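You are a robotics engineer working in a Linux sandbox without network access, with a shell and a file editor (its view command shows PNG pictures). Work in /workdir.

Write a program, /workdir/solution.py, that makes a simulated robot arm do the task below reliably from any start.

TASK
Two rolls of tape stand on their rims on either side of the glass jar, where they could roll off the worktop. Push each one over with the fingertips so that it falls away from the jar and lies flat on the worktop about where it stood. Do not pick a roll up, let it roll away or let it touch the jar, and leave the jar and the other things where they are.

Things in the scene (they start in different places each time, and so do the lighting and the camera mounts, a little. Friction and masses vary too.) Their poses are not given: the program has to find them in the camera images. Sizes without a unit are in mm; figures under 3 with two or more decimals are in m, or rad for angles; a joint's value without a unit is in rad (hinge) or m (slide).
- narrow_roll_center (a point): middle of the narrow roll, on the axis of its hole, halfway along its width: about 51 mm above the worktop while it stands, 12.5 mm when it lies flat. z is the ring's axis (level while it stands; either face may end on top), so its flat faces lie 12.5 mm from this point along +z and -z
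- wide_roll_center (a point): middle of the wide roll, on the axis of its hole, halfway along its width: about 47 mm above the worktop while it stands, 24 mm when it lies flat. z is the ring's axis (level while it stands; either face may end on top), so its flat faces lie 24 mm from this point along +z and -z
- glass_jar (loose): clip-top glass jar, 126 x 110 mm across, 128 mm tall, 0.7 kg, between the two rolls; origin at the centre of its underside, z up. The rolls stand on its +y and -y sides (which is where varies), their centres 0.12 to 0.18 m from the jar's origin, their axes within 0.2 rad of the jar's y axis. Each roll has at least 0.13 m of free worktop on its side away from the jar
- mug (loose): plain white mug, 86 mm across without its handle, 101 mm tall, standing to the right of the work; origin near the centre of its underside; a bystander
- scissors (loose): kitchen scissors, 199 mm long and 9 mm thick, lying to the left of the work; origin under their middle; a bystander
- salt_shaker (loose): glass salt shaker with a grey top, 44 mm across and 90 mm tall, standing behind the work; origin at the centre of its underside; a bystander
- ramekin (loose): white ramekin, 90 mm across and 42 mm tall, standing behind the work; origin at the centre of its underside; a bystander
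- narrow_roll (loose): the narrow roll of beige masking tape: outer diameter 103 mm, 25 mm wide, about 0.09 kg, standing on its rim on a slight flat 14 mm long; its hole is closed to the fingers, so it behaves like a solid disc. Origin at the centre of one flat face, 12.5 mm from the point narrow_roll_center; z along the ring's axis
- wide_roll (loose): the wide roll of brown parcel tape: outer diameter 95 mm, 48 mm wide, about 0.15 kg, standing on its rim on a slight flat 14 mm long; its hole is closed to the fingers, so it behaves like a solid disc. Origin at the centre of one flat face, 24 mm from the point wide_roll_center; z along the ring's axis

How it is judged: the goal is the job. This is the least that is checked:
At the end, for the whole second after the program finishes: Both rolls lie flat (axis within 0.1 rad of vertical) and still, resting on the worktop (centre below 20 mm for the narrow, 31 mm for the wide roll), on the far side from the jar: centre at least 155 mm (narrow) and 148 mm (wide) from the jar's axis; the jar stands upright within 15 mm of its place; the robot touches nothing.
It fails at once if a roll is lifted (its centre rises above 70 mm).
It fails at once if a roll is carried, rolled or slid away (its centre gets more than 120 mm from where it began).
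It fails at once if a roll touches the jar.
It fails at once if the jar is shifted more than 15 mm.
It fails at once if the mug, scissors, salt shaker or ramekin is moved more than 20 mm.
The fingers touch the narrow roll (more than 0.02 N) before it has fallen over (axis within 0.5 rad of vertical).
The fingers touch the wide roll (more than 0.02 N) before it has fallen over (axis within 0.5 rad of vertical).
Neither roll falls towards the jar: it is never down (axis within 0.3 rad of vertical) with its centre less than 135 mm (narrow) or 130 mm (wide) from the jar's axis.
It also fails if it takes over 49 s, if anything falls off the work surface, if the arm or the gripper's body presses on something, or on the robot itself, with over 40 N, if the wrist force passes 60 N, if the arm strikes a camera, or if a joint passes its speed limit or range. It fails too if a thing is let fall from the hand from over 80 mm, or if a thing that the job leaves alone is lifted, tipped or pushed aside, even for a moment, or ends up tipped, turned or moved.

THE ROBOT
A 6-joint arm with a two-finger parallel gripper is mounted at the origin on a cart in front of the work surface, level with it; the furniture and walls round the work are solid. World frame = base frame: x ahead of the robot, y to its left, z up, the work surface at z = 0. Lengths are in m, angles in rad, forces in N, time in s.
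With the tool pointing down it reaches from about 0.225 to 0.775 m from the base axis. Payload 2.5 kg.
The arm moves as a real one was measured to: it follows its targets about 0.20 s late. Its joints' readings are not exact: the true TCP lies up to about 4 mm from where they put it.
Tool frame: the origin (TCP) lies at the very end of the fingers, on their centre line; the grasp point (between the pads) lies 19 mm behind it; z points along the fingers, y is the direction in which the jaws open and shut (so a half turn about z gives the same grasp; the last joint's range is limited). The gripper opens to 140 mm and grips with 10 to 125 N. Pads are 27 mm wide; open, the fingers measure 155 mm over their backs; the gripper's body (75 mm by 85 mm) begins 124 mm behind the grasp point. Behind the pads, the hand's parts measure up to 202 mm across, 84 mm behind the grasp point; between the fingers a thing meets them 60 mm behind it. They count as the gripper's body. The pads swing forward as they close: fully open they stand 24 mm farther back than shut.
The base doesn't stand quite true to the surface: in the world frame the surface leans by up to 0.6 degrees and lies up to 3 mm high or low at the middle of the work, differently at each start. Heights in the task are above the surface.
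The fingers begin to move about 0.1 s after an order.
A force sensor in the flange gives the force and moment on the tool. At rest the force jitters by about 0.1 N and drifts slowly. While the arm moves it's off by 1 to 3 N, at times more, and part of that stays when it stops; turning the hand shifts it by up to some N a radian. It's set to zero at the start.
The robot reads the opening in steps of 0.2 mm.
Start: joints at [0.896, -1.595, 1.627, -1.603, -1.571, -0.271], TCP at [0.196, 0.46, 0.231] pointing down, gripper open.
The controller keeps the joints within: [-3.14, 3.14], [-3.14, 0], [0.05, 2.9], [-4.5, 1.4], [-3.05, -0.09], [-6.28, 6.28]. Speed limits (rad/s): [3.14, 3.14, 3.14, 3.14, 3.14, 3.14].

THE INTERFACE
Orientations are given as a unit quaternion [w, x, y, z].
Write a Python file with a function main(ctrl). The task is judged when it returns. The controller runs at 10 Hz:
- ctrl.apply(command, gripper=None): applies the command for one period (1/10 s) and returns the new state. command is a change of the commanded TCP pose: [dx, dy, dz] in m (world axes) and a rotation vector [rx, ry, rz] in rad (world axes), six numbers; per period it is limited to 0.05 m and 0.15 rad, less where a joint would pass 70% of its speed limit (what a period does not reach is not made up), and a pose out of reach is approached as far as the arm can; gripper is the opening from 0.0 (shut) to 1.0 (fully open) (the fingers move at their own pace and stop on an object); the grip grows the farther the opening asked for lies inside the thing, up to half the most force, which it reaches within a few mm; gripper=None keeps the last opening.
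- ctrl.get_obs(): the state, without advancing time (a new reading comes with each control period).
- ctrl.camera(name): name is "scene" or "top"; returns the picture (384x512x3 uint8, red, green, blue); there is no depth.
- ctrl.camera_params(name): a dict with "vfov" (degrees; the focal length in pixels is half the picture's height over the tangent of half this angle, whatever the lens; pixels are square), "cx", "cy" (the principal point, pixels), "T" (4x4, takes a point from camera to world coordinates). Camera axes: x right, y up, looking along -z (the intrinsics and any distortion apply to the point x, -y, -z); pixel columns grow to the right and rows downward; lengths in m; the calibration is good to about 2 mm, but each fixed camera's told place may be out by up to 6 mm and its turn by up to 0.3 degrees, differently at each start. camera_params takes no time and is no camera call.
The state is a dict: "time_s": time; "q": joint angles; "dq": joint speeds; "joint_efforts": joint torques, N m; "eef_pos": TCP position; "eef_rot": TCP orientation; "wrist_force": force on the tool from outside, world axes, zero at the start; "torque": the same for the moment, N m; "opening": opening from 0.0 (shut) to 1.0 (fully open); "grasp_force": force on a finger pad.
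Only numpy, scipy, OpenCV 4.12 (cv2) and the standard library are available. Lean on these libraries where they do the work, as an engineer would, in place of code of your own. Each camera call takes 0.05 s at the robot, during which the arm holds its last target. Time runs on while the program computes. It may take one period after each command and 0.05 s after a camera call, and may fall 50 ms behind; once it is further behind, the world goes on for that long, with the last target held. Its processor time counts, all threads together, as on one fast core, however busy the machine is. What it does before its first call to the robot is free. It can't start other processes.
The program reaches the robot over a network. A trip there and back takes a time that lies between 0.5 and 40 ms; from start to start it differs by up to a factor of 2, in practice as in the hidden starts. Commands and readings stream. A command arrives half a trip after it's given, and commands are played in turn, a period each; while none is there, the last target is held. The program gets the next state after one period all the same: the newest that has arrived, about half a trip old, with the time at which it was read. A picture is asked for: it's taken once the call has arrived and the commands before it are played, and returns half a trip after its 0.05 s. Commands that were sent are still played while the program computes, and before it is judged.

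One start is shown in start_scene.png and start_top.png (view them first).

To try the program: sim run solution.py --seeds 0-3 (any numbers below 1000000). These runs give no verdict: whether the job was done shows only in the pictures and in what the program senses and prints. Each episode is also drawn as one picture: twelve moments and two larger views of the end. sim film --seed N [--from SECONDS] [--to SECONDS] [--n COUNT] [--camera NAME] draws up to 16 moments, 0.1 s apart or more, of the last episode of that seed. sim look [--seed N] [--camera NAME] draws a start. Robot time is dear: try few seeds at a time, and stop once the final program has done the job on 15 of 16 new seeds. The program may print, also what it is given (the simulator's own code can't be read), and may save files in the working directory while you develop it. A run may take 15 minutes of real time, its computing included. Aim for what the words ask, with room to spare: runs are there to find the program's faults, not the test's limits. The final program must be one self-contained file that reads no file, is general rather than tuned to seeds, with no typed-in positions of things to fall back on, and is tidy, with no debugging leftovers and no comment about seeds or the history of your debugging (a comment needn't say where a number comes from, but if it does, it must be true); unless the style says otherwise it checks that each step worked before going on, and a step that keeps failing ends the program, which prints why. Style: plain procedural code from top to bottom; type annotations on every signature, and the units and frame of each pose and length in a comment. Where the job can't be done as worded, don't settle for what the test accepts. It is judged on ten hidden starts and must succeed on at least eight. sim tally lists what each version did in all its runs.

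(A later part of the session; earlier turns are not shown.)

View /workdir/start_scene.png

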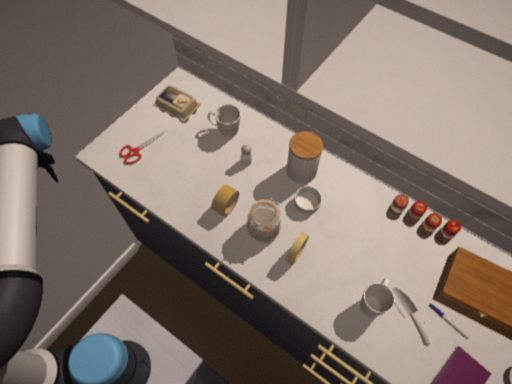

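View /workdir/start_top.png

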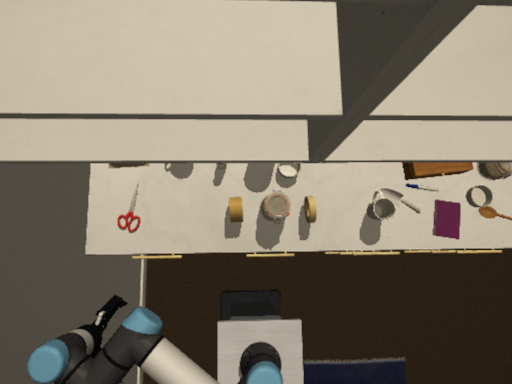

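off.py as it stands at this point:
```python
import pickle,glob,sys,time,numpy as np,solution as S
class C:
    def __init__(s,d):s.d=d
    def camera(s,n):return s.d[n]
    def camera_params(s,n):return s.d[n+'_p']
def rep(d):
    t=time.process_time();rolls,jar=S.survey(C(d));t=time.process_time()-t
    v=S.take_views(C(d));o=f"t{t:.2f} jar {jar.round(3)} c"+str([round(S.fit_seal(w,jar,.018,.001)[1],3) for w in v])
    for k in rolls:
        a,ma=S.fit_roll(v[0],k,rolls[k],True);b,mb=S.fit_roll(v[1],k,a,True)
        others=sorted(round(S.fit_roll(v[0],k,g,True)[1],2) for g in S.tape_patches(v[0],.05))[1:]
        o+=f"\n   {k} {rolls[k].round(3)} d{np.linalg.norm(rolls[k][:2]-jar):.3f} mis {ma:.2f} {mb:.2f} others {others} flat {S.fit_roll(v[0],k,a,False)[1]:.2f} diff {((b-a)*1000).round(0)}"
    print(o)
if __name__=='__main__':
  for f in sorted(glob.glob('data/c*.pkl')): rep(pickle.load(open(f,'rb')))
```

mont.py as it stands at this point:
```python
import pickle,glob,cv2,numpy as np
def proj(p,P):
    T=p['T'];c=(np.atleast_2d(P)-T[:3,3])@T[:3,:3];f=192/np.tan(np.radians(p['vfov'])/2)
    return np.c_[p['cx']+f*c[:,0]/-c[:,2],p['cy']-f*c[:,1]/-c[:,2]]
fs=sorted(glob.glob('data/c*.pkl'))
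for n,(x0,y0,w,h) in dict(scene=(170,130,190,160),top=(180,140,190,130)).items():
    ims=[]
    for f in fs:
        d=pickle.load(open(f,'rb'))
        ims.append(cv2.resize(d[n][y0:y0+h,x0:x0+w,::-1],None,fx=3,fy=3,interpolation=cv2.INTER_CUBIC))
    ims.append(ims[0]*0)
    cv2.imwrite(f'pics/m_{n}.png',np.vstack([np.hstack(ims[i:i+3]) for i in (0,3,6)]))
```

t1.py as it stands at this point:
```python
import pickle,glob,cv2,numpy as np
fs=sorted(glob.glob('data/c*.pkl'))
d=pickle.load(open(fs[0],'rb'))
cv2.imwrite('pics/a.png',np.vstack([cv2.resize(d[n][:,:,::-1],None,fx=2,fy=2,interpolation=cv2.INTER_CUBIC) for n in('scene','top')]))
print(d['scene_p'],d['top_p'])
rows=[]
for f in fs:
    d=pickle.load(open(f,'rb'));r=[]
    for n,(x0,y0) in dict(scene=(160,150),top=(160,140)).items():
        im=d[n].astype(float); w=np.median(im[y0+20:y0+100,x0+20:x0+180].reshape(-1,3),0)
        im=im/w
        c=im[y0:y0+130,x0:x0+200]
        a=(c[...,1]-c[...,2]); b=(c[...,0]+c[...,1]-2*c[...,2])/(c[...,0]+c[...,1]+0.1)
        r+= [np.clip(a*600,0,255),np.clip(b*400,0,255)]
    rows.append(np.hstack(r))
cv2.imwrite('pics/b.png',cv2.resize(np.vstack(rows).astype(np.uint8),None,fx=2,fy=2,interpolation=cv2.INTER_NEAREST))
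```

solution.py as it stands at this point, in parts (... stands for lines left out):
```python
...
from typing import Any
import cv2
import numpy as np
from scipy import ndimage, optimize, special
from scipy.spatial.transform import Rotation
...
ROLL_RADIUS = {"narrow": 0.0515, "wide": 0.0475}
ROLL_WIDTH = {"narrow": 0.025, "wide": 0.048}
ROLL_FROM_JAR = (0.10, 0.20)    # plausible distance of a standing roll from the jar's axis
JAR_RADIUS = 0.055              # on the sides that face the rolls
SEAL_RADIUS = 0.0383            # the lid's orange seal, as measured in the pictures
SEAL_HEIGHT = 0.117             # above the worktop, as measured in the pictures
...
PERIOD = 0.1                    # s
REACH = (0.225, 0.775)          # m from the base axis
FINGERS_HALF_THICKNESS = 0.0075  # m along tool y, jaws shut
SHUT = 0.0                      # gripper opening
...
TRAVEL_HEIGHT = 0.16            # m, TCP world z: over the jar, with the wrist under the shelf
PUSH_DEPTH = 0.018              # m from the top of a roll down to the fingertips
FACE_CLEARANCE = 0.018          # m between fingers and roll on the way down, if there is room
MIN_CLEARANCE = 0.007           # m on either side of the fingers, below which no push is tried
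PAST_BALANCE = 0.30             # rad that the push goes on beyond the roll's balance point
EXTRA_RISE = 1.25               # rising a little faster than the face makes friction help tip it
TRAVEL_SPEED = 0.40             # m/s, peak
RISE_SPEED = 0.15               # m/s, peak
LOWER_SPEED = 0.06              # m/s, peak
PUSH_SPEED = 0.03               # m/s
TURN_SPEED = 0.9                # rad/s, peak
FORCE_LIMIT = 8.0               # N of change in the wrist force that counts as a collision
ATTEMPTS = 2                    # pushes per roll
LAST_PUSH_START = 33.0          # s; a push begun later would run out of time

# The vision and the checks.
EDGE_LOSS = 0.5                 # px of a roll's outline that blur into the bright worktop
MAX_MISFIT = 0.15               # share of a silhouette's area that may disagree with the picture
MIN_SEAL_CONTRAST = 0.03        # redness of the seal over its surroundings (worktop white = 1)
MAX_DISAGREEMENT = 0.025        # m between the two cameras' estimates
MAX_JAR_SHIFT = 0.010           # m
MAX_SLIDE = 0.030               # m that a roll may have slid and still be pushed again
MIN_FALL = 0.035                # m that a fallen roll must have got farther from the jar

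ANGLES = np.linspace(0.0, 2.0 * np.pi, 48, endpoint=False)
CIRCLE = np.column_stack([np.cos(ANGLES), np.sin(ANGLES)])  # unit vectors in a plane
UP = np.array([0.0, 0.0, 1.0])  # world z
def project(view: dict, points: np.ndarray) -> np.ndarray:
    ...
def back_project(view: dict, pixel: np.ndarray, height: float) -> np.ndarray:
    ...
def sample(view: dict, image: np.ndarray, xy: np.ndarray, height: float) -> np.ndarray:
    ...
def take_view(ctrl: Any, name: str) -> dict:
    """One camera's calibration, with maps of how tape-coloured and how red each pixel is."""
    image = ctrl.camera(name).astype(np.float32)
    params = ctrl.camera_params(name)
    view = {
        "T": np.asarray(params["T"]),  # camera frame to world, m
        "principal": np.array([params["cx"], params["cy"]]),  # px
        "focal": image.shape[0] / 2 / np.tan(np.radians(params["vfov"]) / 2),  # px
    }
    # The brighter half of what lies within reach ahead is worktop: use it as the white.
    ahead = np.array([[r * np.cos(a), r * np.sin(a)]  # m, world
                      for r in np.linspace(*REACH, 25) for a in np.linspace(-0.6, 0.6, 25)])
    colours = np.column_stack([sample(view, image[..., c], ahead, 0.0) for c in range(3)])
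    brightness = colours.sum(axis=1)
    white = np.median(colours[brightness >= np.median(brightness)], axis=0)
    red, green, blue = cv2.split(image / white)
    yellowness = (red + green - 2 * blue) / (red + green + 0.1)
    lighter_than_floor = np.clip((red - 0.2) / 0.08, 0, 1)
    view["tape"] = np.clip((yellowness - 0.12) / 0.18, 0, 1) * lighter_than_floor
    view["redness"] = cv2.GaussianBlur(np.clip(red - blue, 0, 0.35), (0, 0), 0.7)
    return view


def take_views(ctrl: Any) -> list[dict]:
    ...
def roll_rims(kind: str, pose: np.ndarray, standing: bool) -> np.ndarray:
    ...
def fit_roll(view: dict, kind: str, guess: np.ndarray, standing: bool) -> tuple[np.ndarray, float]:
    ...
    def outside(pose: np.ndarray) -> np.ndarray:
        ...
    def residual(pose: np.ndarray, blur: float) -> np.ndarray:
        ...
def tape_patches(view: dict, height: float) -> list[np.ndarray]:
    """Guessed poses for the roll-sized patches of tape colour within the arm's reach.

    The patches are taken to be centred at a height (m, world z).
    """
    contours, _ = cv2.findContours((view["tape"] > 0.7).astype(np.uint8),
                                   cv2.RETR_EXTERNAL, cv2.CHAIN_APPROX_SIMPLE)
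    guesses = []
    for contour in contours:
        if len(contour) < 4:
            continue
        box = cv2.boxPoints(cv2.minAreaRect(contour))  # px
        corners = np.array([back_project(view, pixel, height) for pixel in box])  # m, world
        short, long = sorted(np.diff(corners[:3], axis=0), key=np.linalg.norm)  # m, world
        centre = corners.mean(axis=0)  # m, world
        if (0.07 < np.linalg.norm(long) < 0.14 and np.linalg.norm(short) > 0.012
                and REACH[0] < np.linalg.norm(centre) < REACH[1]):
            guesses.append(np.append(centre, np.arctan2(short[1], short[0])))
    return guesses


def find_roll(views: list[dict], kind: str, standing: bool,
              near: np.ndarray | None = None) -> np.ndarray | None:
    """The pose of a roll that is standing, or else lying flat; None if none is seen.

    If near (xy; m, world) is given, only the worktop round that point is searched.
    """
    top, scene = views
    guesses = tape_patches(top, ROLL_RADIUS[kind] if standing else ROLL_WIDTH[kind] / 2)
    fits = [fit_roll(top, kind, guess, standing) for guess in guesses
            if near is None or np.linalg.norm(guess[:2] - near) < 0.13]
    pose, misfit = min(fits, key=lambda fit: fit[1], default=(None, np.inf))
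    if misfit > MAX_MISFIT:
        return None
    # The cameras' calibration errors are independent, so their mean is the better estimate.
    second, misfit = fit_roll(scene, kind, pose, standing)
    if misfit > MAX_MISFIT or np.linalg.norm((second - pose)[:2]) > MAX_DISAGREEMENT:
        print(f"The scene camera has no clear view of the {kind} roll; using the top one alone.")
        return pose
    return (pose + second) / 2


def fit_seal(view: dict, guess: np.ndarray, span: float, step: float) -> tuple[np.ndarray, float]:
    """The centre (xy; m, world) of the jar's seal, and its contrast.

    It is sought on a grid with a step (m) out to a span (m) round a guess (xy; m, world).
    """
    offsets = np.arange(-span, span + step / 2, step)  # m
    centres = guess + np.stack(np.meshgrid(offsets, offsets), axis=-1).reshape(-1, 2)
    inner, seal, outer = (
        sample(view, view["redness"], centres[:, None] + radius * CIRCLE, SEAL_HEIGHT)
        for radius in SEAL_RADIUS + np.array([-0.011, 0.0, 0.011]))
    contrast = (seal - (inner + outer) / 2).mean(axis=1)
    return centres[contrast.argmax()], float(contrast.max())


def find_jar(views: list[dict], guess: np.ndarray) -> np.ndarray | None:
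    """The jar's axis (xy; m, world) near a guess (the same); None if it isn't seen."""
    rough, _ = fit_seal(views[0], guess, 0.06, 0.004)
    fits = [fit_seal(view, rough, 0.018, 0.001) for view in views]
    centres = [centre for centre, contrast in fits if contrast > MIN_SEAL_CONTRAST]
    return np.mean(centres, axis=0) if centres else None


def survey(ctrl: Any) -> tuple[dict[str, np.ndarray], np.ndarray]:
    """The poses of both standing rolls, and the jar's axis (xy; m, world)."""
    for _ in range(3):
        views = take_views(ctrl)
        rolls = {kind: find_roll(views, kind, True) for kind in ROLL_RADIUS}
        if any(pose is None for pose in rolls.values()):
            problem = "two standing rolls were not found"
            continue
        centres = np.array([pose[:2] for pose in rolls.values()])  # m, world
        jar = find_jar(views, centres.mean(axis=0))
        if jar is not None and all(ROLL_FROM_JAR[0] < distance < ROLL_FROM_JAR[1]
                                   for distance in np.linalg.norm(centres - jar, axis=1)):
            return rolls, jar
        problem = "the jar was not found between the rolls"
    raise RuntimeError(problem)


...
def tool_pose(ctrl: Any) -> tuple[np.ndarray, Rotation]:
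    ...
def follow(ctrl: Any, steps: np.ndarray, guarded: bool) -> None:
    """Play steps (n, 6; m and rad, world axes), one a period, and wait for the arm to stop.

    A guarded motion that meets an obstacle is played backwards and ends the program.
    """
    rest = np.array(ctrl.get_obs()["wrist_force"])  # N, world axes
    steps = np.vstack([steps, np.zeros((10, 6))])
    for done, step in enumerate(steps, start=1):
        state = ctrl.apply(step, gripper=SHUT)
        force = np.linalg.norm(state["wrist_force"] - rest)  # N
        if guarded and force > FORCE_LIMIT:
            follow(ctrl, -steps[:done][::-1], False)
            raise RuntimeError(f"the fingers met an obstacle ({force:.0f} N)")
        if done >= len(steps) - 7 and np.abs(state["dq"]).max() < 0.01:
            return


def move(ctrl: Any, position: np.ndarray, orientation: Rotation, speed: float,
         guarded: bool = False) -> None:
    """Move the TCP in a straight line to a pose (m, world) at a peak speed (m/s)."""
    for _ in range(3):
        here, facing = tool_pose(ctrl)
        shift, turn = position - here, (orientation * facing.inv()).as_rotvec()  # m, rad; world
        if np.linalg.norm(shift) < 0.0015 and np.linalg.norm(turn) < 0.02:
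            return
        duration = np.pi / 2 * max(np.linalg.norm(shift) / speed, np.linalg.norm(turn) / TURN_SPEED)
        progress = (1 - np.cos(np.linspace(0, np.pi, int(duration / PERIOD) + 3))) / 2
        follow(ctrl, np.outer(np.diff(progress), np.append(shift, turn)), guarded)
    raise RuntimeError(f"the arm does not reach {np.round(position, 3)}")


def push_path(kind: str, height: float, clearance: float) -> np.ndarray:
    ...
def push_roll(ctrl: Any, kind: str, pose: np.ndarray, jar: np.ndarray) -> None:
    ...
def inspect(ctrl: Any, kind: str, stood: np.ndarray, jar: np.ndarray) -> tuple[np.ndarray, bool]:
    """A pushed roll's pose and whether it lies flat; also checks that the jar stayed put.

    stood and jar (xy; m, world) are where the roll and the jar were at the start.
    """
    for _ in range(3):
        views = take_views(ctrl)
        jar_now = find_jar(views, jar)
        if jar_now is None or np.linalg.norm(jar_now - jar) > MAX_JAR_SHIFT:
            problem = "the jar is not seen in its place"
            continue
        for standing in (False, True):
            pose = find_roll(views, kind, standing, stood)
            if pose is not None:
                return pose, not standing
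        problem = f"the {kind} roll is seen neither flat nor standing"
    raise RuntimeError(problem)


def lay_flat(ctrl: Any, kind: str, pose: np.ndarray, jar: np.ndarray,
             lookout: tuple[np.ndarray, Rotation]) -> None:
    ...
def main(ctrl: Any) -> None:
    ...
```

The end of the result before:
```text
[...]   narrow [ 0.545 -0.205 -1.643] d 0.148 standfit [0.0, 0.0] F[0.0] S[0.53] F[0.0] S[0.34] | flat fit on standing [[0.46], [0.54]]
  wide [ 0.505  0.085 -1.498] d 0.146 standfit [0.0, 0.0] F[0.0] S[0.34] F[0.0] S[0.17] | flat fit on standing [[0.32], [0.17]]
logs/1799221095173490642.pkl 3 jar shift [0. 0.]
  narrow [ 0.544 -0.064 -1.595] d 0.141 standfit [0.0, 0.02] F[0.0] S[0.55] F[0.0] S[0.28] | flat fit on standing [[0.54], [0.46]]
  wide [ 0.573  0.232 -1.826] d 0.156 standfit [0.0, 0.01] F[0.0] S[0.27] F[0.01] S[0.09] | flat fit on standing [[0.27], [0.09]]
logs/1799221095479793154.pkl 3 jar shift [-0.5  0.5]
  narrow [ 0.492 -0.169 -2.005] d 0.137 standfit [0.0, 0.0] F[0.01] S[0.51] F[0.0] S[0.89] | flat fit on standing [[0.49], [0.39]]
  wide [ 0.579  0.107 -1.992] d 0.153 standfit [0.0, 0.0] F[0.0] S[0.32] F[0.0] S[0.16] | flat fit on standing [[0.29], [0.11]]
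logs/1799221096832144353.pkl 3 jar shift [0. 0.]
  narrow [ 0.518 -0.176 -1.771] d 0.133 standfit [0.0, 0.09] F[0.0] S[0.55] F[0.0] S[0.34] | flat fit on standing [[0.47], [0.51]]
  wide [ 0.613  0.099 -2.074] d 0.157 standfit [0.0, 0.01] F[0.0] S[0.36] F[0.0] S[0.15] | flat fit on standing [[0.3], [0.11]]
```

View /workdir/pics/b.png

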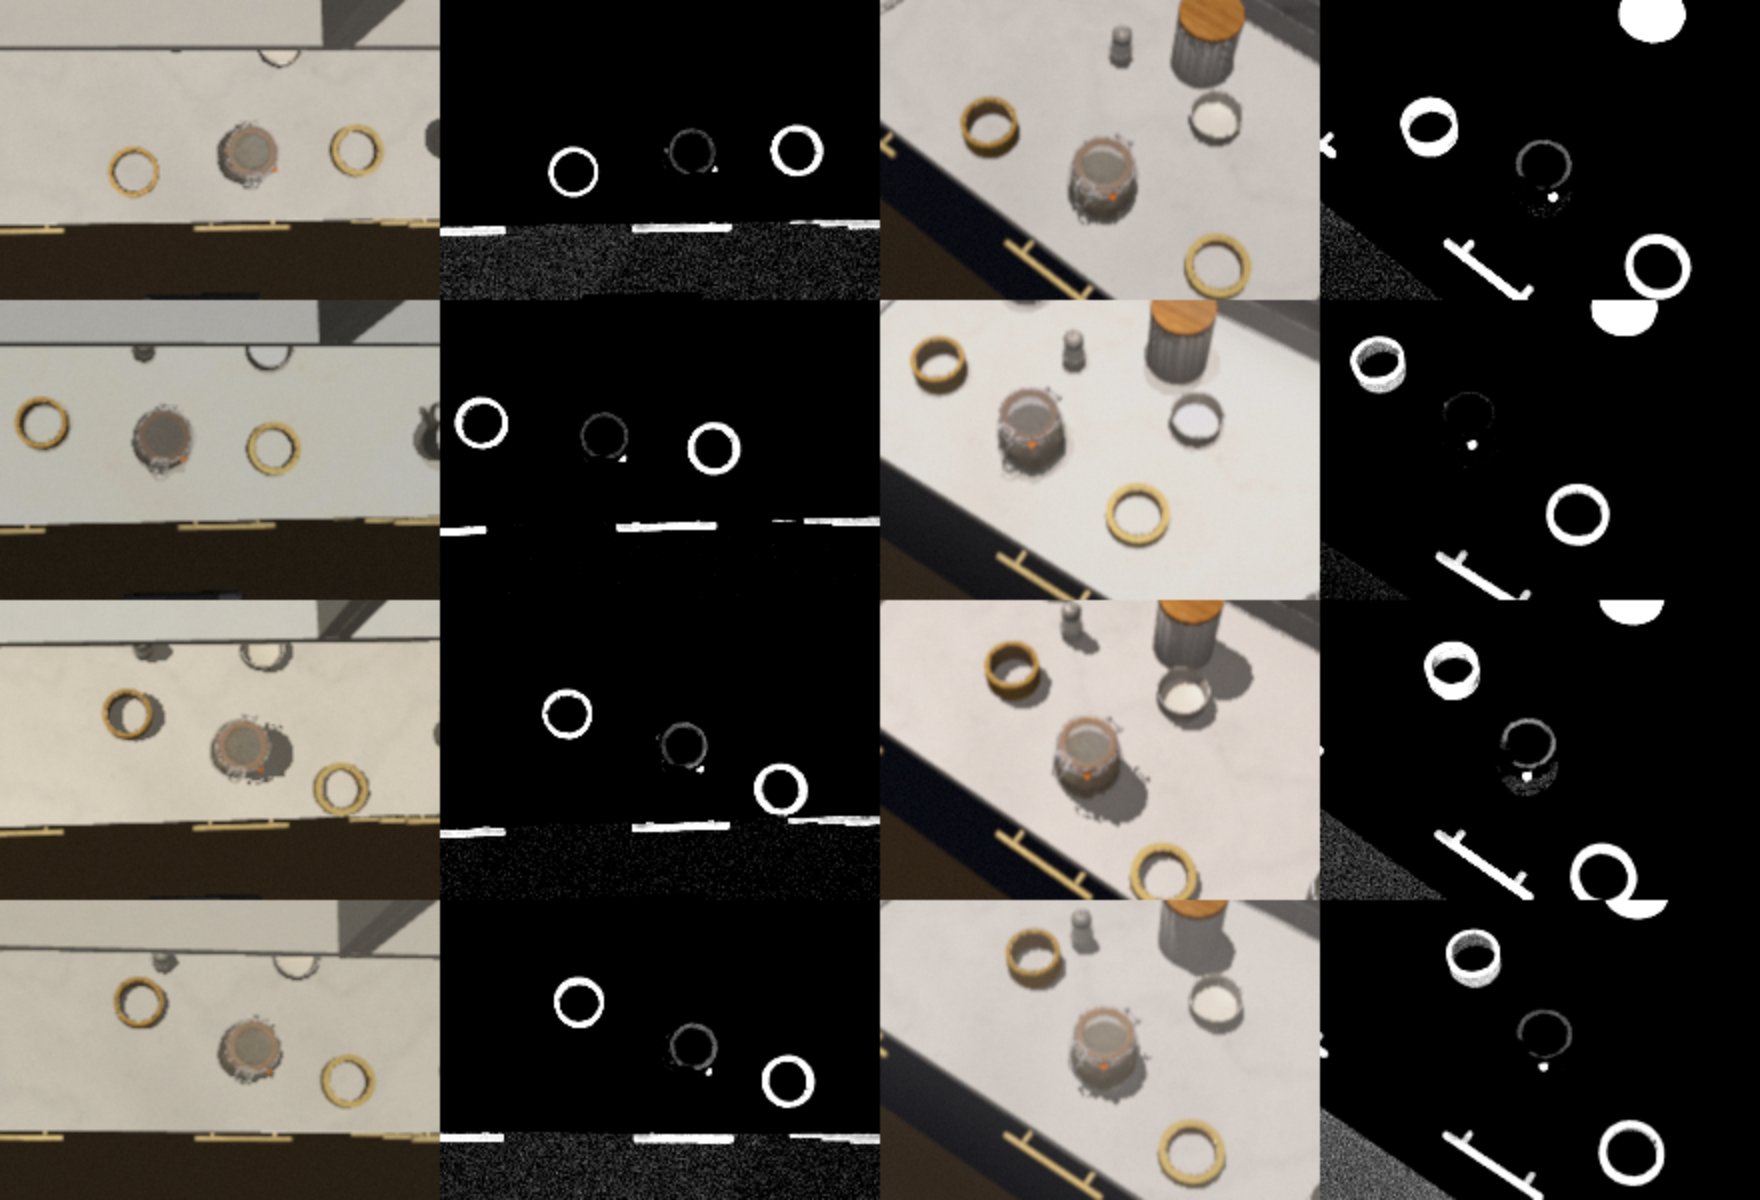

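```bash
cd /workdir; python3 - <<'E'
s=open('solution.py').read()
a=s.index("def find_roll");b=s.index("def fit_seal")
s=s[:a]+'''def find_roll(views: list[dict], kind: str, standing: bool,
              near: np.ndarray | None = None) -> tuple[np.ndarray | None, float]:
    """The best pose for a roll that is standing, or else lying flat, and its misfit.

    The pose is None if no camera sees such a roll. If near (xy; m, world) is given, only the
    worktop round that point is searched.
    """
    height = ROLL_RADIUS[kind] if standing else ROLL_WIDTH[kind] / 2  # m, world z of its centre
    guesses = [guess for view in views for guess in tape_patches(view, height)
               if near is None or np.linalg.norm(guess[:2] - near) < SEARCH_RADIUS]
    best_pose, best_misfit = None, np.inf
    for guess in guesses:
        fits = [fit_roll(view, kind, guess, standing) for view in views]
        clear = [pose for pose, misfit in fits if misfit < MAX_MISFIT]
        total = sum(min(misfit, MAX_MISFIT) for _, misfit in fits)
        if clear and total < best_misfit:
            # The cameras' calibration errors are independent, so their mean is the better pose.
            best_pose, best_misfit = np.mean(clear, axis=0), total
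    return best_pose, best_misfit


'''+s[b:]
s=s.replace("find_roll(views, kind, True) for","find_roll(views, kind, True)[0] for")
s=s.replace("""        for standing in (False, True):
            pose = find_roll(views, kind, standing, stood)
            if pose is not None:
                return pose, not standing
""","""        flat_pose, flat_misfit = find_roll(views, kind, False, stood)
        standing_pose, standing_misfit = find_roll(views, kind, True, stood)
        if flat_misfit < standing_misfit:
            return flat_pose, True
        if standing_pose is not None:
            return standing_pose, False
""")
s=s.replace("MAX_DISAGREEMENT = 0.025        # m between the two cameras' estimates\n","SEARCH_RADIUS = 0.13            # m round where a roll stood, in which it is sought after a push\n")
s=s.replace("        if len(contour) < 4:\n","        if cv2.contourArea(contour) < 50:  # square px\n")
open('solution.py','w').write(s)
E
cat > off3.py <<'E'
import pickle,glob,sys,time,numpy as np,cv2,solution as S
from off import C
for f in sorted(glob.glob('data/c*.pkl')):
    d=pickle.load(open(f,'rb'));t=time.process_time();r,j=S.survey(C(d));t=time.process_time()-t
    print(round(t,2),{k:v.round(3).tolist() for k,v in r.items()},[S.inspect(C(d),k,r[k][:2],j)[1] for k in r])
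for f in sorted(glob.glob('logs/*.pkl')):
    log,pics=pickle.load(open(f,'rb'))
    ds=[{n:i for n,i,p in pics[k:k+2]}|{n+'_p':p for n,i,p in pics[k:k+2]} for k in range(0,len(pics),2)]
    r,j=S.survey(C(ds[0]));o=[]
    for blank in (None,'top','scene'):
        for d in (ds[0],ds[-1]):
          for k in r:
            v=S.take_views(C(d))
            if blank: v[blank=='scene']['tape']*=0
            a=S.find_roll(v,k,False,r[k][:2])[1];b=S.find_roll(v,k,True,r[k][:2])[1]
            o.append('F' if a<b else 'S' if b<9 else '-')
        o.append(' ')
    print(f,''.join(o))
E
OMP_NUM_THREADS=1 python3 off3.py
for s in $(seq 100 139); do sim look --seed $s --camera top >/dev/null; done
cat > off4.py <<'E'
import pickle,glob,numpy as np,cv2,solution as S
from off import C
d=pickle.load(open(sorted(glob.glob('data/c*.pkl'))[0],'rb'));ims=[]
for s in range(100,140):
    im=cv2.imread(f'pics/look_{s}.png');d['top']=im[...,::-1];v=S.take_view(C(d),'top')
    r={k:S.find_roll([v],k,True) for k in S.ROLL_RADIUS}
    if any(p[0] is None for p in r.values()): print(s,'FAIL');continue
    c=np.array([p[0][:2] for p in r.values()]);j=S.find_jar([v],c.mean(0))
    print(s,[round(p[1],2) for p in r.values()],round(S.fit_seal(v,j,.01,.001)[1],2),np.linalg.norm(c-j,axis=1).round(3),c[:,0].round(2))
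    ims.append(im[145:265,165:365])
cv2.imwrite('pics/b.png',np.vstack([np.hstack(ims[i:i+8]) for i in range(0,len(ims)-7,8)]))
E
python3 off4.py
```

View /workdir/pics/b.png

```text
0.63 {'narrow': [0.595, -0.05, -1.324], 'wide': [0.503, 0.23, -1.253]} [False, False]
0.66 {'narrow': [0.492, -0.169, -2.005], 'wide': [0.579, 0.107, -1.991]} [False, False]
0.6 {'narrow': [0.545, -0.205, -1.641], 'wide': [0.505, 0.085, -1.5]} [False, False]
0.68 {'narrow': [0.518, -0.176, -1.771], 'wide': [0.613, 0.099, -2.067]} [False, False]
0.63 {'narrow': [0.567, 0.216, -1.887], 'wide': [0.524, -0.08, -1.799]} [False, False]
0.6 {'narrow': [0.543, -0.137, -1.963], 'wide': [0.61, 0.14, -1.852]} [False, False]
0.59 {'narrow': [0.587, 0.127, -1.692], 'wide': [0.554, -0.194, -1.507]} [False, False]
0.68 {'narrow': [0.544, -0.064, -1.596], 'wide': [0.573, 0.232, -1.825]} [False, False]
logs/1799221040394510167.pkl SSFF SSFF SSFF 
logs/1799221095173490642.pkl SSFF SSFF SSFF 
logs/1799221095479793154.pkl SSFF SSFF SSFF 
logs/1799221096832144353.pkl SSFF SSFF SSFF 
[ WARN:0@0.264] global loadsave.cpp:275 findDecoder imread_('pics/look_100.png'): can't open/read file: check file path/integrity
Traceback (most recent call last):
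  File "/workdir/off4.py", line 5, in <module>
    im=cv2.imread(f'pics/look_{s}.png');d['top']=im[...,::-1];v=S.take_view(C(d),'top')
                                                 ~~^^^^^^^^^^
TypeError: 'NoneType' object is not subscriptable
```

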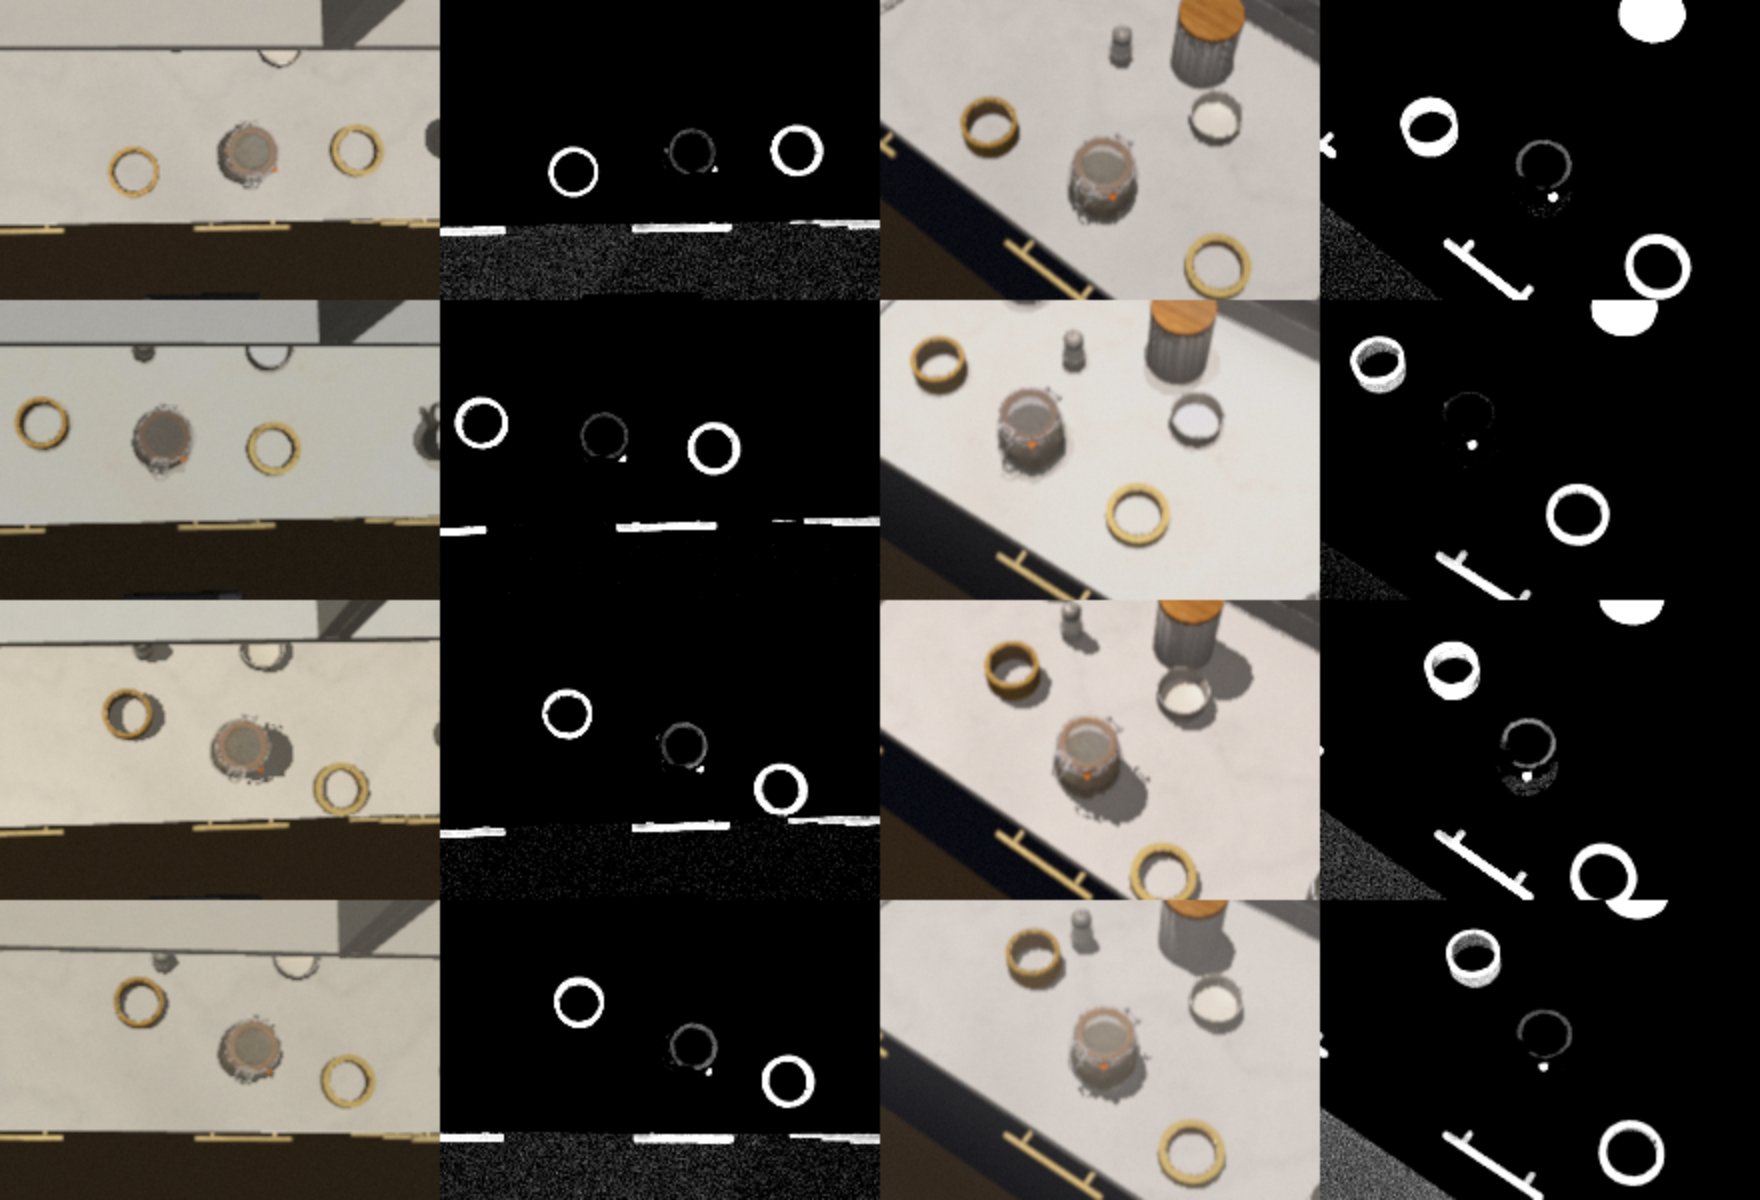

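```bash
cd /workdir; ls pics | tr '\n' ' '; sed -i "s/for s in range(100,140):/for s in sorted(int(f[10:-4]) for f in glob.glob('pics\/look_*'))[2:]:/" off4.py; python3 off4.py
```

View /workdir/pics/b.png

```text
a.png b.png film_12_0.png film_12_2.png film_12_7.png film_9_3.png look_1.png look_10.png look_11.png look_12.png look_13.png look_14.png look_15.png look_16.png look_17.png look_18.png look_19.png look_2.png look_20.png look_21.png look_22.png look_23.png look_24.png look_25.png look_26.png look_27.png look_28.png look_29.png look_30.png look_31.png look_32.png look_33.png look_34.png look_35.png look_36.png look_37.png look_38.png look_39.png look_4.png look_40.png look_41.png look_42.png look_43.png look_5.png look_6.png look_7.png look_8.png look_9.png m_scene.png m_top.png 4 [0.04, 0.0] 0.07 [0.159 0.155] [0.61 0.5 ]
5 [0.03, 0.0] 0.1 [0.142 0.152] [0.56 0.53]
6 [0.01, 0.0] 0.1 [0.148 0.141] [0.52 0.54]
7 [0.0, 0.0] 0.11 [0.146 0.151] [0.49 0.55]
8 [0.0, 0.0] 0.13 [0.161 0.151] [0.59 0.52]
9 [0.0, 0.0] 0.1 [0.143 0.138] [0.55 0.54]
10 [0.01, 0.0] 0.12 [0.149 0.162] [0.56 0.52]
11 [0.0, 0.01] 0.16 [0.137 0.134] [0.54 0.51]
12 [0.0, 0.0] 0.11 [0.141 0.137] [0.53 0.56]
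13 [0.0, 0.0] 0.13 [0.151 0.145] [0.54 0.5 ]
14 [0.0, 0.0] 0.15 [0.163 0.155] [0.54 0.51]
15 [0.01, 0.0] 0.16 [0.149 0.163] [0.5  0.51]
16 [0.0, 0.0] 0.13 [0.155 0.15 ] [0.53 0.45]
17 [0.02, 0.0] 0.13 [0.135 0.152] [0.5  0.51]
18 [0.0, 0.0] 0.13 [0.158 0.158] [0.53 0.57]
19 [0.0, 0.0] 0.16 [0.143 0.139] [0.55 0.48]
20 [0.01, 0.0] 0.13 [0.14  0.151] [0.53 0.47]
21 [0.01, 0.0] 0.14 [0.142 0.138] [0.52 0.57]
22 [0.0, 0.0] 0.11 [0.133 0.133] [0.52 0.58]
23 [0.0, 0.0] 0.13 [0.145 0.143] [0.59 0.52]
24 [0.0, 0.0] 0.12 [0.157 0.147] [0.54 0.59]
25 [0.0, 0.0] 0.1 [0.145 0.147] [0.53 0.53]
26 [0.01, 0.01] 0.09 [0.157 0.146] [0.59 0.55]
27 [0.0, 0.0] 0.09 [0.133 0.151] [0.53 0.57]
28 [0.0, 0.0] 0.11 [0.162 0.157] [0.51 0.54]
29 [0.06, 0.0] 0.1 [0.149 0.149] [0.52 0.58]
30 [0.0, 0.0] 0.1 [0.152 0.158] [0.46 0.56]
31 [0.0, 0.0] 0.15 [0.157 0.164] [0.47 0.54]
32 [0.0, 0.01] 0.09 [0.159 0.154] [0.55 0.54]
33 [0.0, 0.0] 0.12 [0.143 0.153] [0.55 0.49]
34 [0.02, 0.02] 0.08 [0.155 0.158] [0.56 0.55]
35 [0.0, 0.0] 0.12 [0.164 0.144] [0.58 0.52]
36 [0.0, 0.0] 0.11 [0.159 0.153] [0.51 0.58]
37 [0.01, 0.0] 0.13 [0.138 0.138] [0.56 0.54]
38 [0.0, 0.13] 0.1 [0.162 0.162] [0.5  0.55]
39 [0.01, 0.0] 0.09 [0.147 0.148] [0.5 0.6]
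40 FAIL
41 [0.02, 0.0] 0.11 [0.155 0.154] [0.54 0.55]
42 FAIL
43 [0.03, 0.0] 0.11 [0.136 0.136] [0.47 0.56]
```

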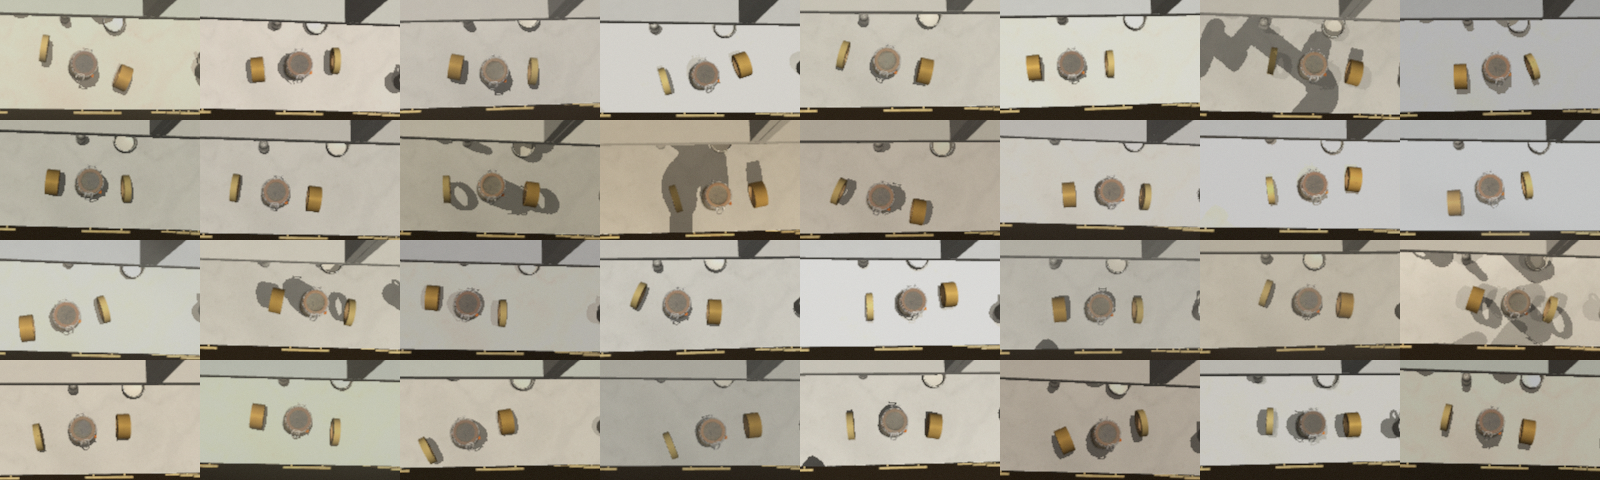

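```bash
cd /workdir; for s in 134 136 138 106 111 125; do sim look --seed $s --camera scene; done; cat > off5.py <<'E'
import pickle,glob,numpy as np,cv2,solution as S
from off import C
d=pickle.load(open(sorted(glob.glob('data/c*.pkl'))[0],'rb'));rows=[]
for a,b in zip((38,40,42,10,15,29),range(44,50)):
    r=[]
    for n,s in (('top',a),('scene',b)):
        im=cv2.imread(f'pics/look_{s}.png');d[n]=im[...,::-1];v=S.take_view(C(d),n)
        r+=[im[150:280,160:360],cv2.cvtColor((v['tape'][150:280,160:360]*255).astype(np.uint8),8)]
        print(a,n,{k:[round(S.fit_roll(v,k,g,True)[1],2) for g in S.tape_patches(v,.05)] for k in S.ROLL_RADIUS})
    rows.append(np.hstack(r))
cv2.imwrite('pics/b.png',cv2.resize(np.vstack(rows),None,fx=2.2,fy=2.2))
E
python3 off5.py
```

View /workdir/pics/b.png

```text
picture: /workdir/pics/look_44.png
picture: /workdir/pics/look_45.png
picture: /workdir/pics/look_46.png
picture: /workdir/pics/look_47.png
picture: /workdir/pics/look_48.png
picture: /workdir/pics/look_49.png
38 top {'narrow': [0.58, 0.0, 0.15], 'wide': [0.24, 0.37, 0.13]}
38 scene {'narrow': [0.69, 0.23, 0.0, 0.31], 'wide': [0.57, 0.0, 0.15, 0.37]}
40 top {'narrow': [0.2, 0.36, 0.56], 'wide': [0.42, 0.27, 0.0]}
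40 scene {'narrow': [0.71, 0.0, 0.19, 0.32], 'wide': [0.52, 0.24, 0.0, 0.35]}
42 top {'narrow': [0.44, 0.57, 0.17], 'wide': [0.26, 0.01, 0.48]}
42 scene {'narrow': [0.51, 0.01, 0.15, 0.32], 'wide': [0.56, 0.26, 0.0, 0.33]}
10 top {'narrow': [0.44, 0.32, 0.01], 'wide': [0.23, 0.0, 0.42]}
10 scene {'narrow': [0.21, 0.0, 0.37], 'wide': [0.0, 0.17, 0.34]}
15 top {'narrow': [0.4, 0.01, 0.33], 'wide': [0.23, 0.41, 0.0]}
15 scene {'narrow': [0.74, 0.62, 0.0, 0.3], 'wide': [0.55, 0.0, 0.17, 0.33]}
29 top {'narrow': [0.45, 0.06, 0.64], 'wide': [0.24, 0.33, 0.0]}
29 scene {'narrow': [0.72, 0.07, 0.15, 0.34], 'wide': [0.55, 0.27, 0.07, 0.34]}
```

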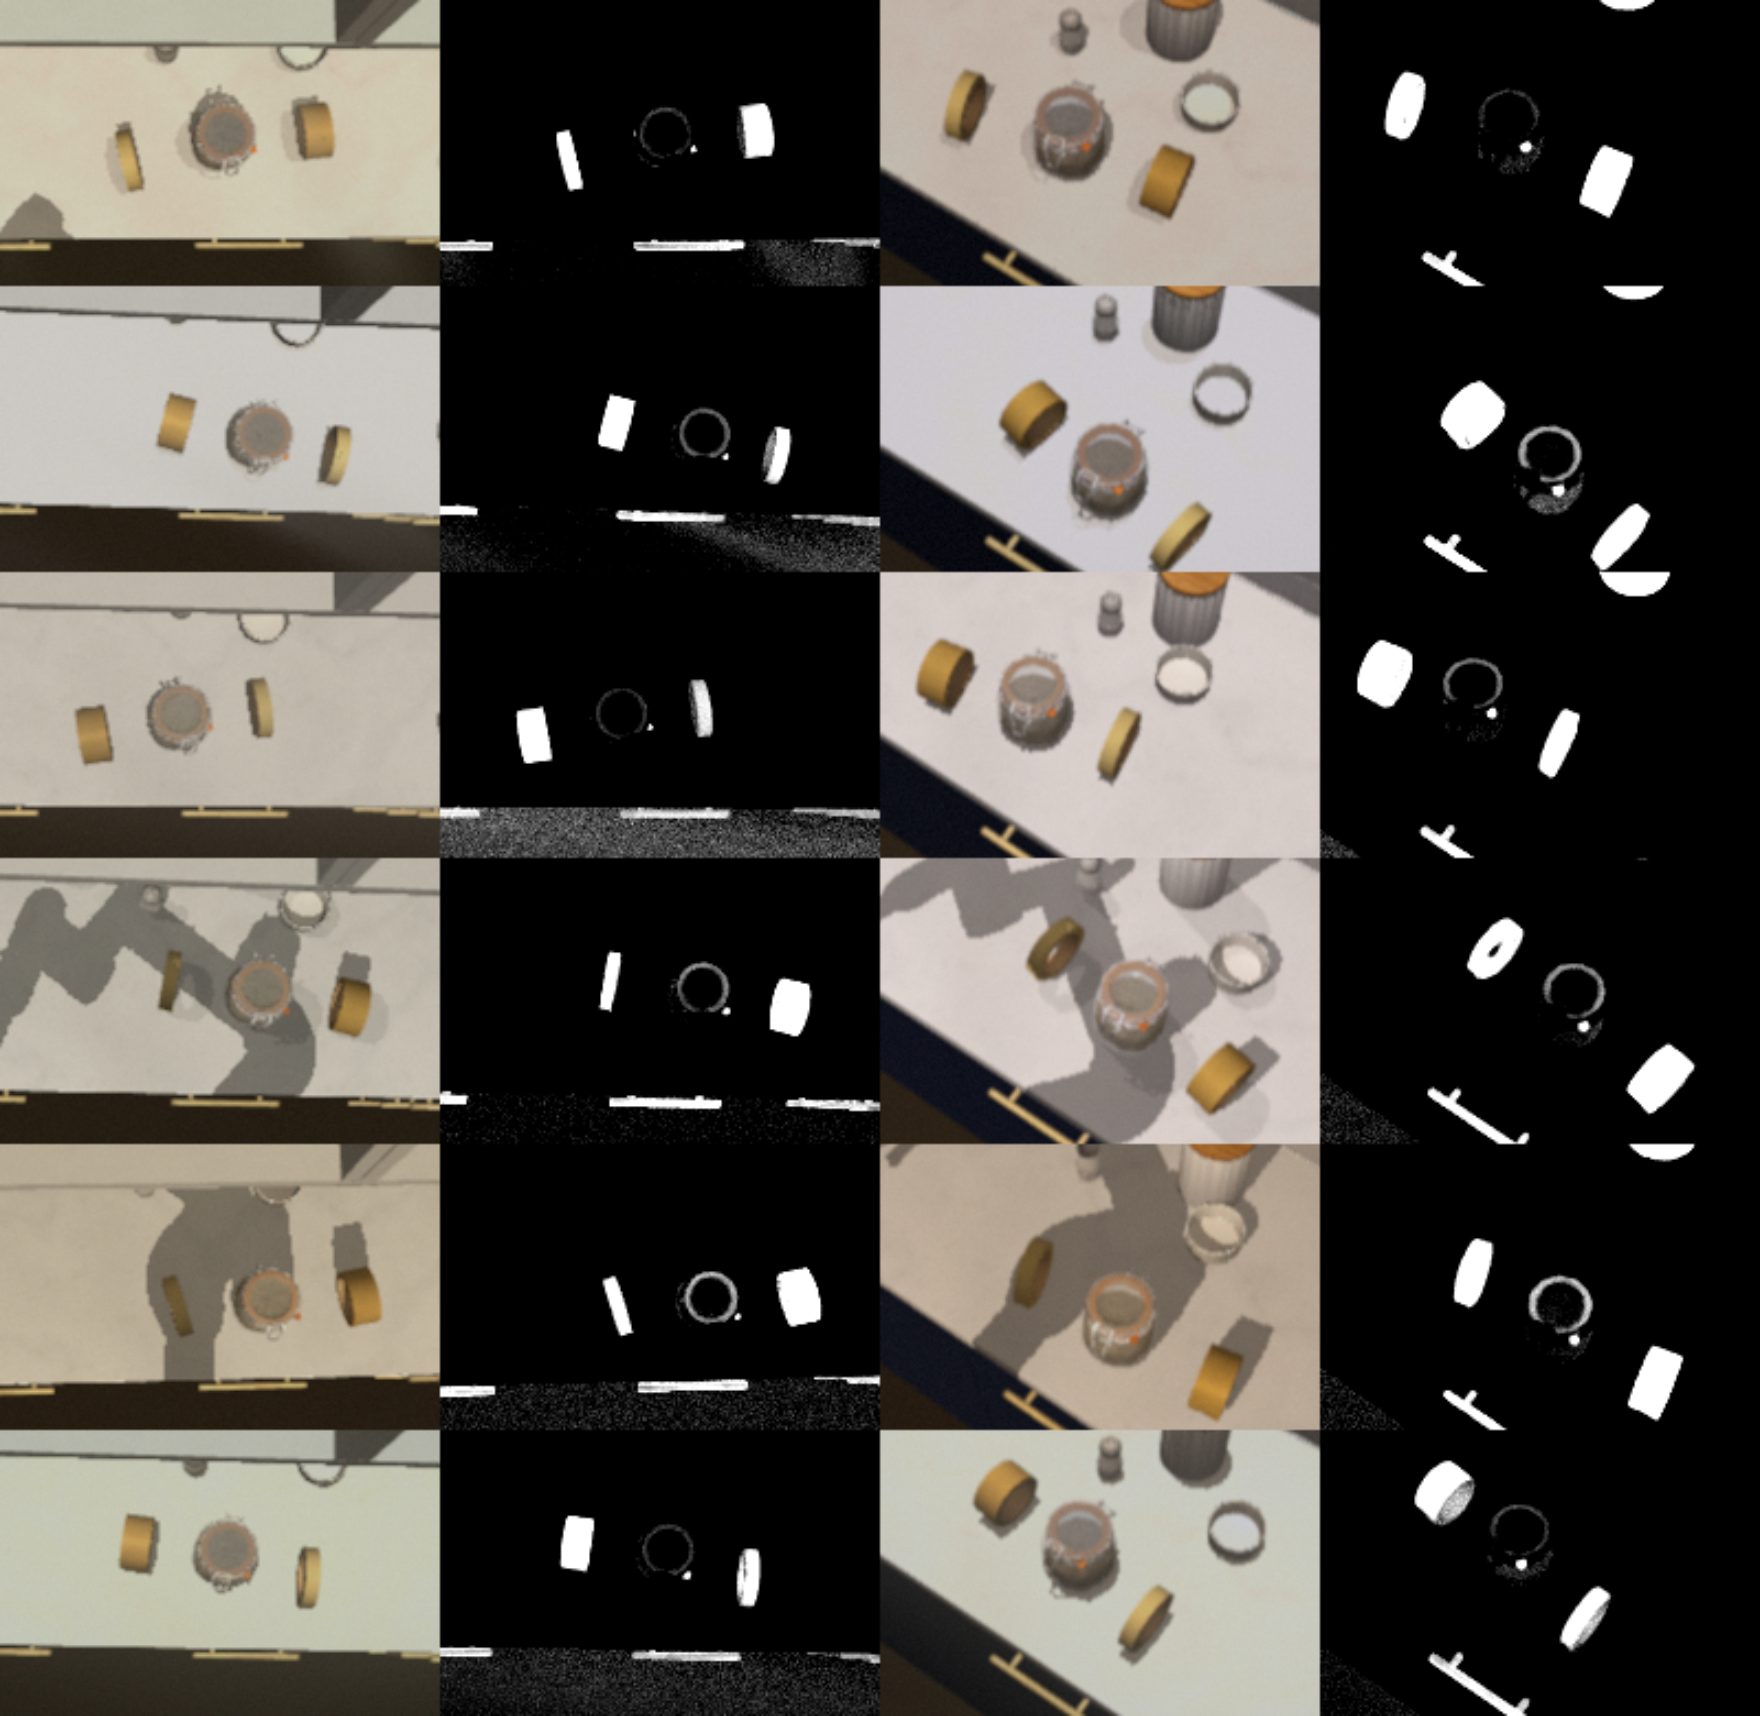

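```bash
cd /workdir; cat > off6.py <<'E'
import pickle,glob,numpy as np,cv2,types,sys
from off import C
from multiprocessing import Pool
src=open('solution.py').read()
ds=[pickle.load(open(f,'rb')) for f in sorted(glob.glob('data/c*.pkl'))]
def run(p):
    lo,w,e=p
    S=types.ModuleType('s');exec(src.replace('(yellowness - 0.12) / 0.18',f'(yellowness - {lo}) / {w}').replace('EDGE_LOSS = 0.5',f'EDGE_LOSS = {e}'),S.__dict__)
    m=[];d=dict(ds[0])
    for s in range(4,50):
        n='top' if s<44 else 'scene';d[n]=cv2.imread(f'pics/look_{s}.png')[...,::-1];v=S.take_view(C(d),n)
        m+=[min(S.fit_roll(v,k,g,True)[1] for g in S.tape_patches(v,.05)) for k in S.ROLL_RADIUS]
    dy=[];m2=[];wrong=[]
    for d in ds:
        v=S.take_views(C(d));r,j=S.survey(C(d))
        for k in r:
            a,b=[S.fit_roll(x,k,r[k],True) for x in v];dy.append(a[0][2]-b[0][2]);m2+=[a[1],b[1]]
            wrong.append(S.fit_roll(v[0],'wide' if k=='narrow' else 'narrow',r[k],True)[1])
    return p,np.sort(m)[-5:].round(2),np.sort(m2)[-3:].round(2),np.round([np.mean(dy),np.std(dy)],3),round(min(wrong),2)
for r in Pool(4).map(run,[(.12,.18,.5),(.10,.14,.3),(.10,.12,.3),(.08,.14,.3),(.08,.12,.2),(.11,.12,.35),(.1,.14,.45),(.06,.14,.2)]):print(*r)
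E
OMP_NUM_THREADS=1 python3 off6.py
```

```text
(0.12, 0.18, 0.5) [0.07 0.07 0.13 0.17 0.2 ] [0.08 0.08 0.1 ] [-0.018  0.024] 0.24
(0.1, 0.14, 0.3) [0.03 0.04 0.07 0.09 0.11] [0.01 0.01 0.02] [-0.019  0.021] 0.23
(0.1, 0.12, 0.3) [0.02 0.03 0.04 0.06 0.08] [0.01 0.01 0.01] [-0.014  0.019] 0.23
(0.08, 0.14, 0.3) [0.02 0.03 0.05 0.05 0.06] [0.01 0.01 0.02] [-0.007  0.018] 0.23
(0.08, 0.12, 0.2) [0.02 0.02 0.02 0.04 0.06] [0.01 0.01 0.04] [-0.009  0.025] 0.23
(0.11, 0.12, 0.35) [0.03 0.04 0.07 0.08 0.11] [0.01 0.01 0.01] [-0.011  0.024] 0.23
(0.1, 0.14, 0.45) [0.03 0.04 0.05 0.06 0.1 ] [0.01 0.01 0.01] [-0.002  0.019] 0.23
(0.06, 0.14, 0.2) [0.01 0.01 0.02 0.02 0.07] [0.01 0.01 0.16] [-0.005  0.018] 0.23
```

```bash
cd /workdir; sed -i 's|(yellowness - 0.12) / 0.18|(yellowness - 0.09) / 0.13|; s|^EDGE_LOSS = 0.5 |EDGE_LOSS = 0.35|; s|^LAST_PUSH_START = 33.0|LAST_PUSH_START = 31.0|; s|\binspect(|check_push(|' solution.py
python3 - <<'E'
s=open('solution.py').read()
s=s.replace("def check_push(ctrl: Any, kind: str, stood: np.ndarray, jar: np.ndarray) -> tuple[np.ndarray, bool]:","def check_push(ctrl: Any, kind: str, stood: np.ndarray,\n               jar: np.ndarray) -> tuple[np.ndarray, bool]:")
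s=s.replace("""        if (0.07 < np.linalg.norm(long) < 0.14 and np.linalg.norm(short) > 0.012
""","""        if (0.07 < np.linalg.norm(long) < 0.14 and np.linalg.norm(short) > 0.012  # m
""")
s=s.replace("np.linalg.norm(turn) < 0.02:\n","np.linalg.norm(turn) < 0.02:  # m, rad\n")
s=s.replace(""".max() < 0.01:\n""",""".max() < 0.01:  # rad/s\n""")
s=s.replace("""    steps = np.vstack([steps, np.zeros((10, 6))])
""","""    count = len(steps)
    steps = np.vstack([steps, np.zeros((10, 6))])  # idle periods in which the arm catches up
""").replace("done >= len(steps) - 7","done >= count + 3")
s=s.replace("rough, _ = fit_seal(views[0], guess, 0.06, 0.004)","rough, _ = fit_seal(views[0], guess, 0.06, 0.004)  # m, world")
open('solution.py','w').write(s)
E
sed -i 's/S.inspect/S.check_push/' off3.py; OMP_NUM_THREADS=1 python3 off3.py; python3 off4.py | grep -c FAIL; awk 'length>100' solution.py; sim run solution.py --seeds 1000-1003
```

```text
0.58 {'narrow': [0.595, -0.05, -1.327], 'wide': [0.503, 0.23, -1.272]} [False, False]
0.46 {'narrow': [0.492, -0.169, -2.006], 'wide': [0.579, 0.107, -1.993]} [False, False]
0.55 {'narrow': [0.545, -0.205, -1.644], 'wide': [0.505, 0.085, -1.505]} [False, False]
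0.61 {'narrow': [0.518, -0.176, -1.777], 'wide': [0.613, 0.098, -2.076]} [False, False]
0.66 {'narrow': [0.567, 0.216, -1.889], 'wide': [0.524, -0.08, -1.81]} [False, False]
0.67 {'narrow': [0.543, -0.137, -1.968], 'wide': [0.609, 0.139, -1.885]} [False, False]
0.67 {'narrow': [0.587, 0.127, -1.702], 'wide': [0.554, -0.193, -1.502]} [False, False]
0.57 {'narrow': [0.543, -0.064, -1.608], 'wide': [0.573, 0.232, -1.833]} [False, False]
logs/1799221040394510167.pkl SSFF SSFF SSFF 
logs/1799221095173490642.pkl SSFF SFFF SSFF 
logs/1799221095479793154.pkl SSFF SFFF SSFF 
logs/1799221096832144353.pkl SSFF SFFF SSFF 
6
seed 1000: ran (28.45 s, 0.88 s of it while the program computed)
  peaks (forces smoothed over 0.04 s; joint_speed as a share of its limit): {'wrist_N': 0.64, 'joint_speed': 0.31}
  printed:
    The wide roll lies flat, 76 mm from where it stood and 215 mm from the jar's axis.
    The narrow roll lies flat, 73 mm from where it stood and 207 mm from the jar's axis.
    Both rolls lie flat and the jar is in its place.
seed 1001: ran (28.71 s, 1.07 s of it while the program computed)
  peaks (forces smoothed over 0.04 s; joint_speed as a share of its limit): {'wrist_N': 0.74, 'joint_speed': 0.3}
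  printed:
    The wide roll lies flat, 73 mm from where it stood and 215 mm from the jar's axis.
    The narrow roll lies flat, 74 mm from where it stood and 221 mm from the jar's axis.
    Both rolls lie flat and the jar is in its place.
seed 1002: ran (29.04 s, 1.18 s of it while the program computed)
  peaks (forces smoothed over 0.04 s; joint_speed as a share of its limit): {'wrist_N': 0.66, 'joint_speed': 0.3}
  printed:
    The narrow roll lies flat, 68 mm from where it stood and 227 mm from the jar's axis.
    The wide roll lies flat, 78 mm from where it stood and 233 mm from the jar's axis.
    Both rolls lie flat and the jar is in its place.
seed 1003: ran (27.92 s, 0.91 s of it while the program computed)
  peaks (forces smoothed over 0.04 s; joint_speed as a share of its limit): {'wrist_N': 1.07, 'joint_speed': 0.29}
  printed:
    The wide roll lies flat, 76 mm from where it stood and 227 mm from the jar's axis.
    The narrow roll lies flat, 75 mm from where it stood and 213 mm from the jar's axis.
    Both rolls lie flat and the jar is in its place.
seed 1000 drawn, picture: /workdir/pics/film_16_1000.png
seed 1001 drawn, picture: /workdir/pics/film_16_1001.png
seed 1002 drawn, picture: /workdir/pics/film_16_1002.png
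seed 1003 drawn, picture: /workdir/pics/film_16_1003.png
4 run
```

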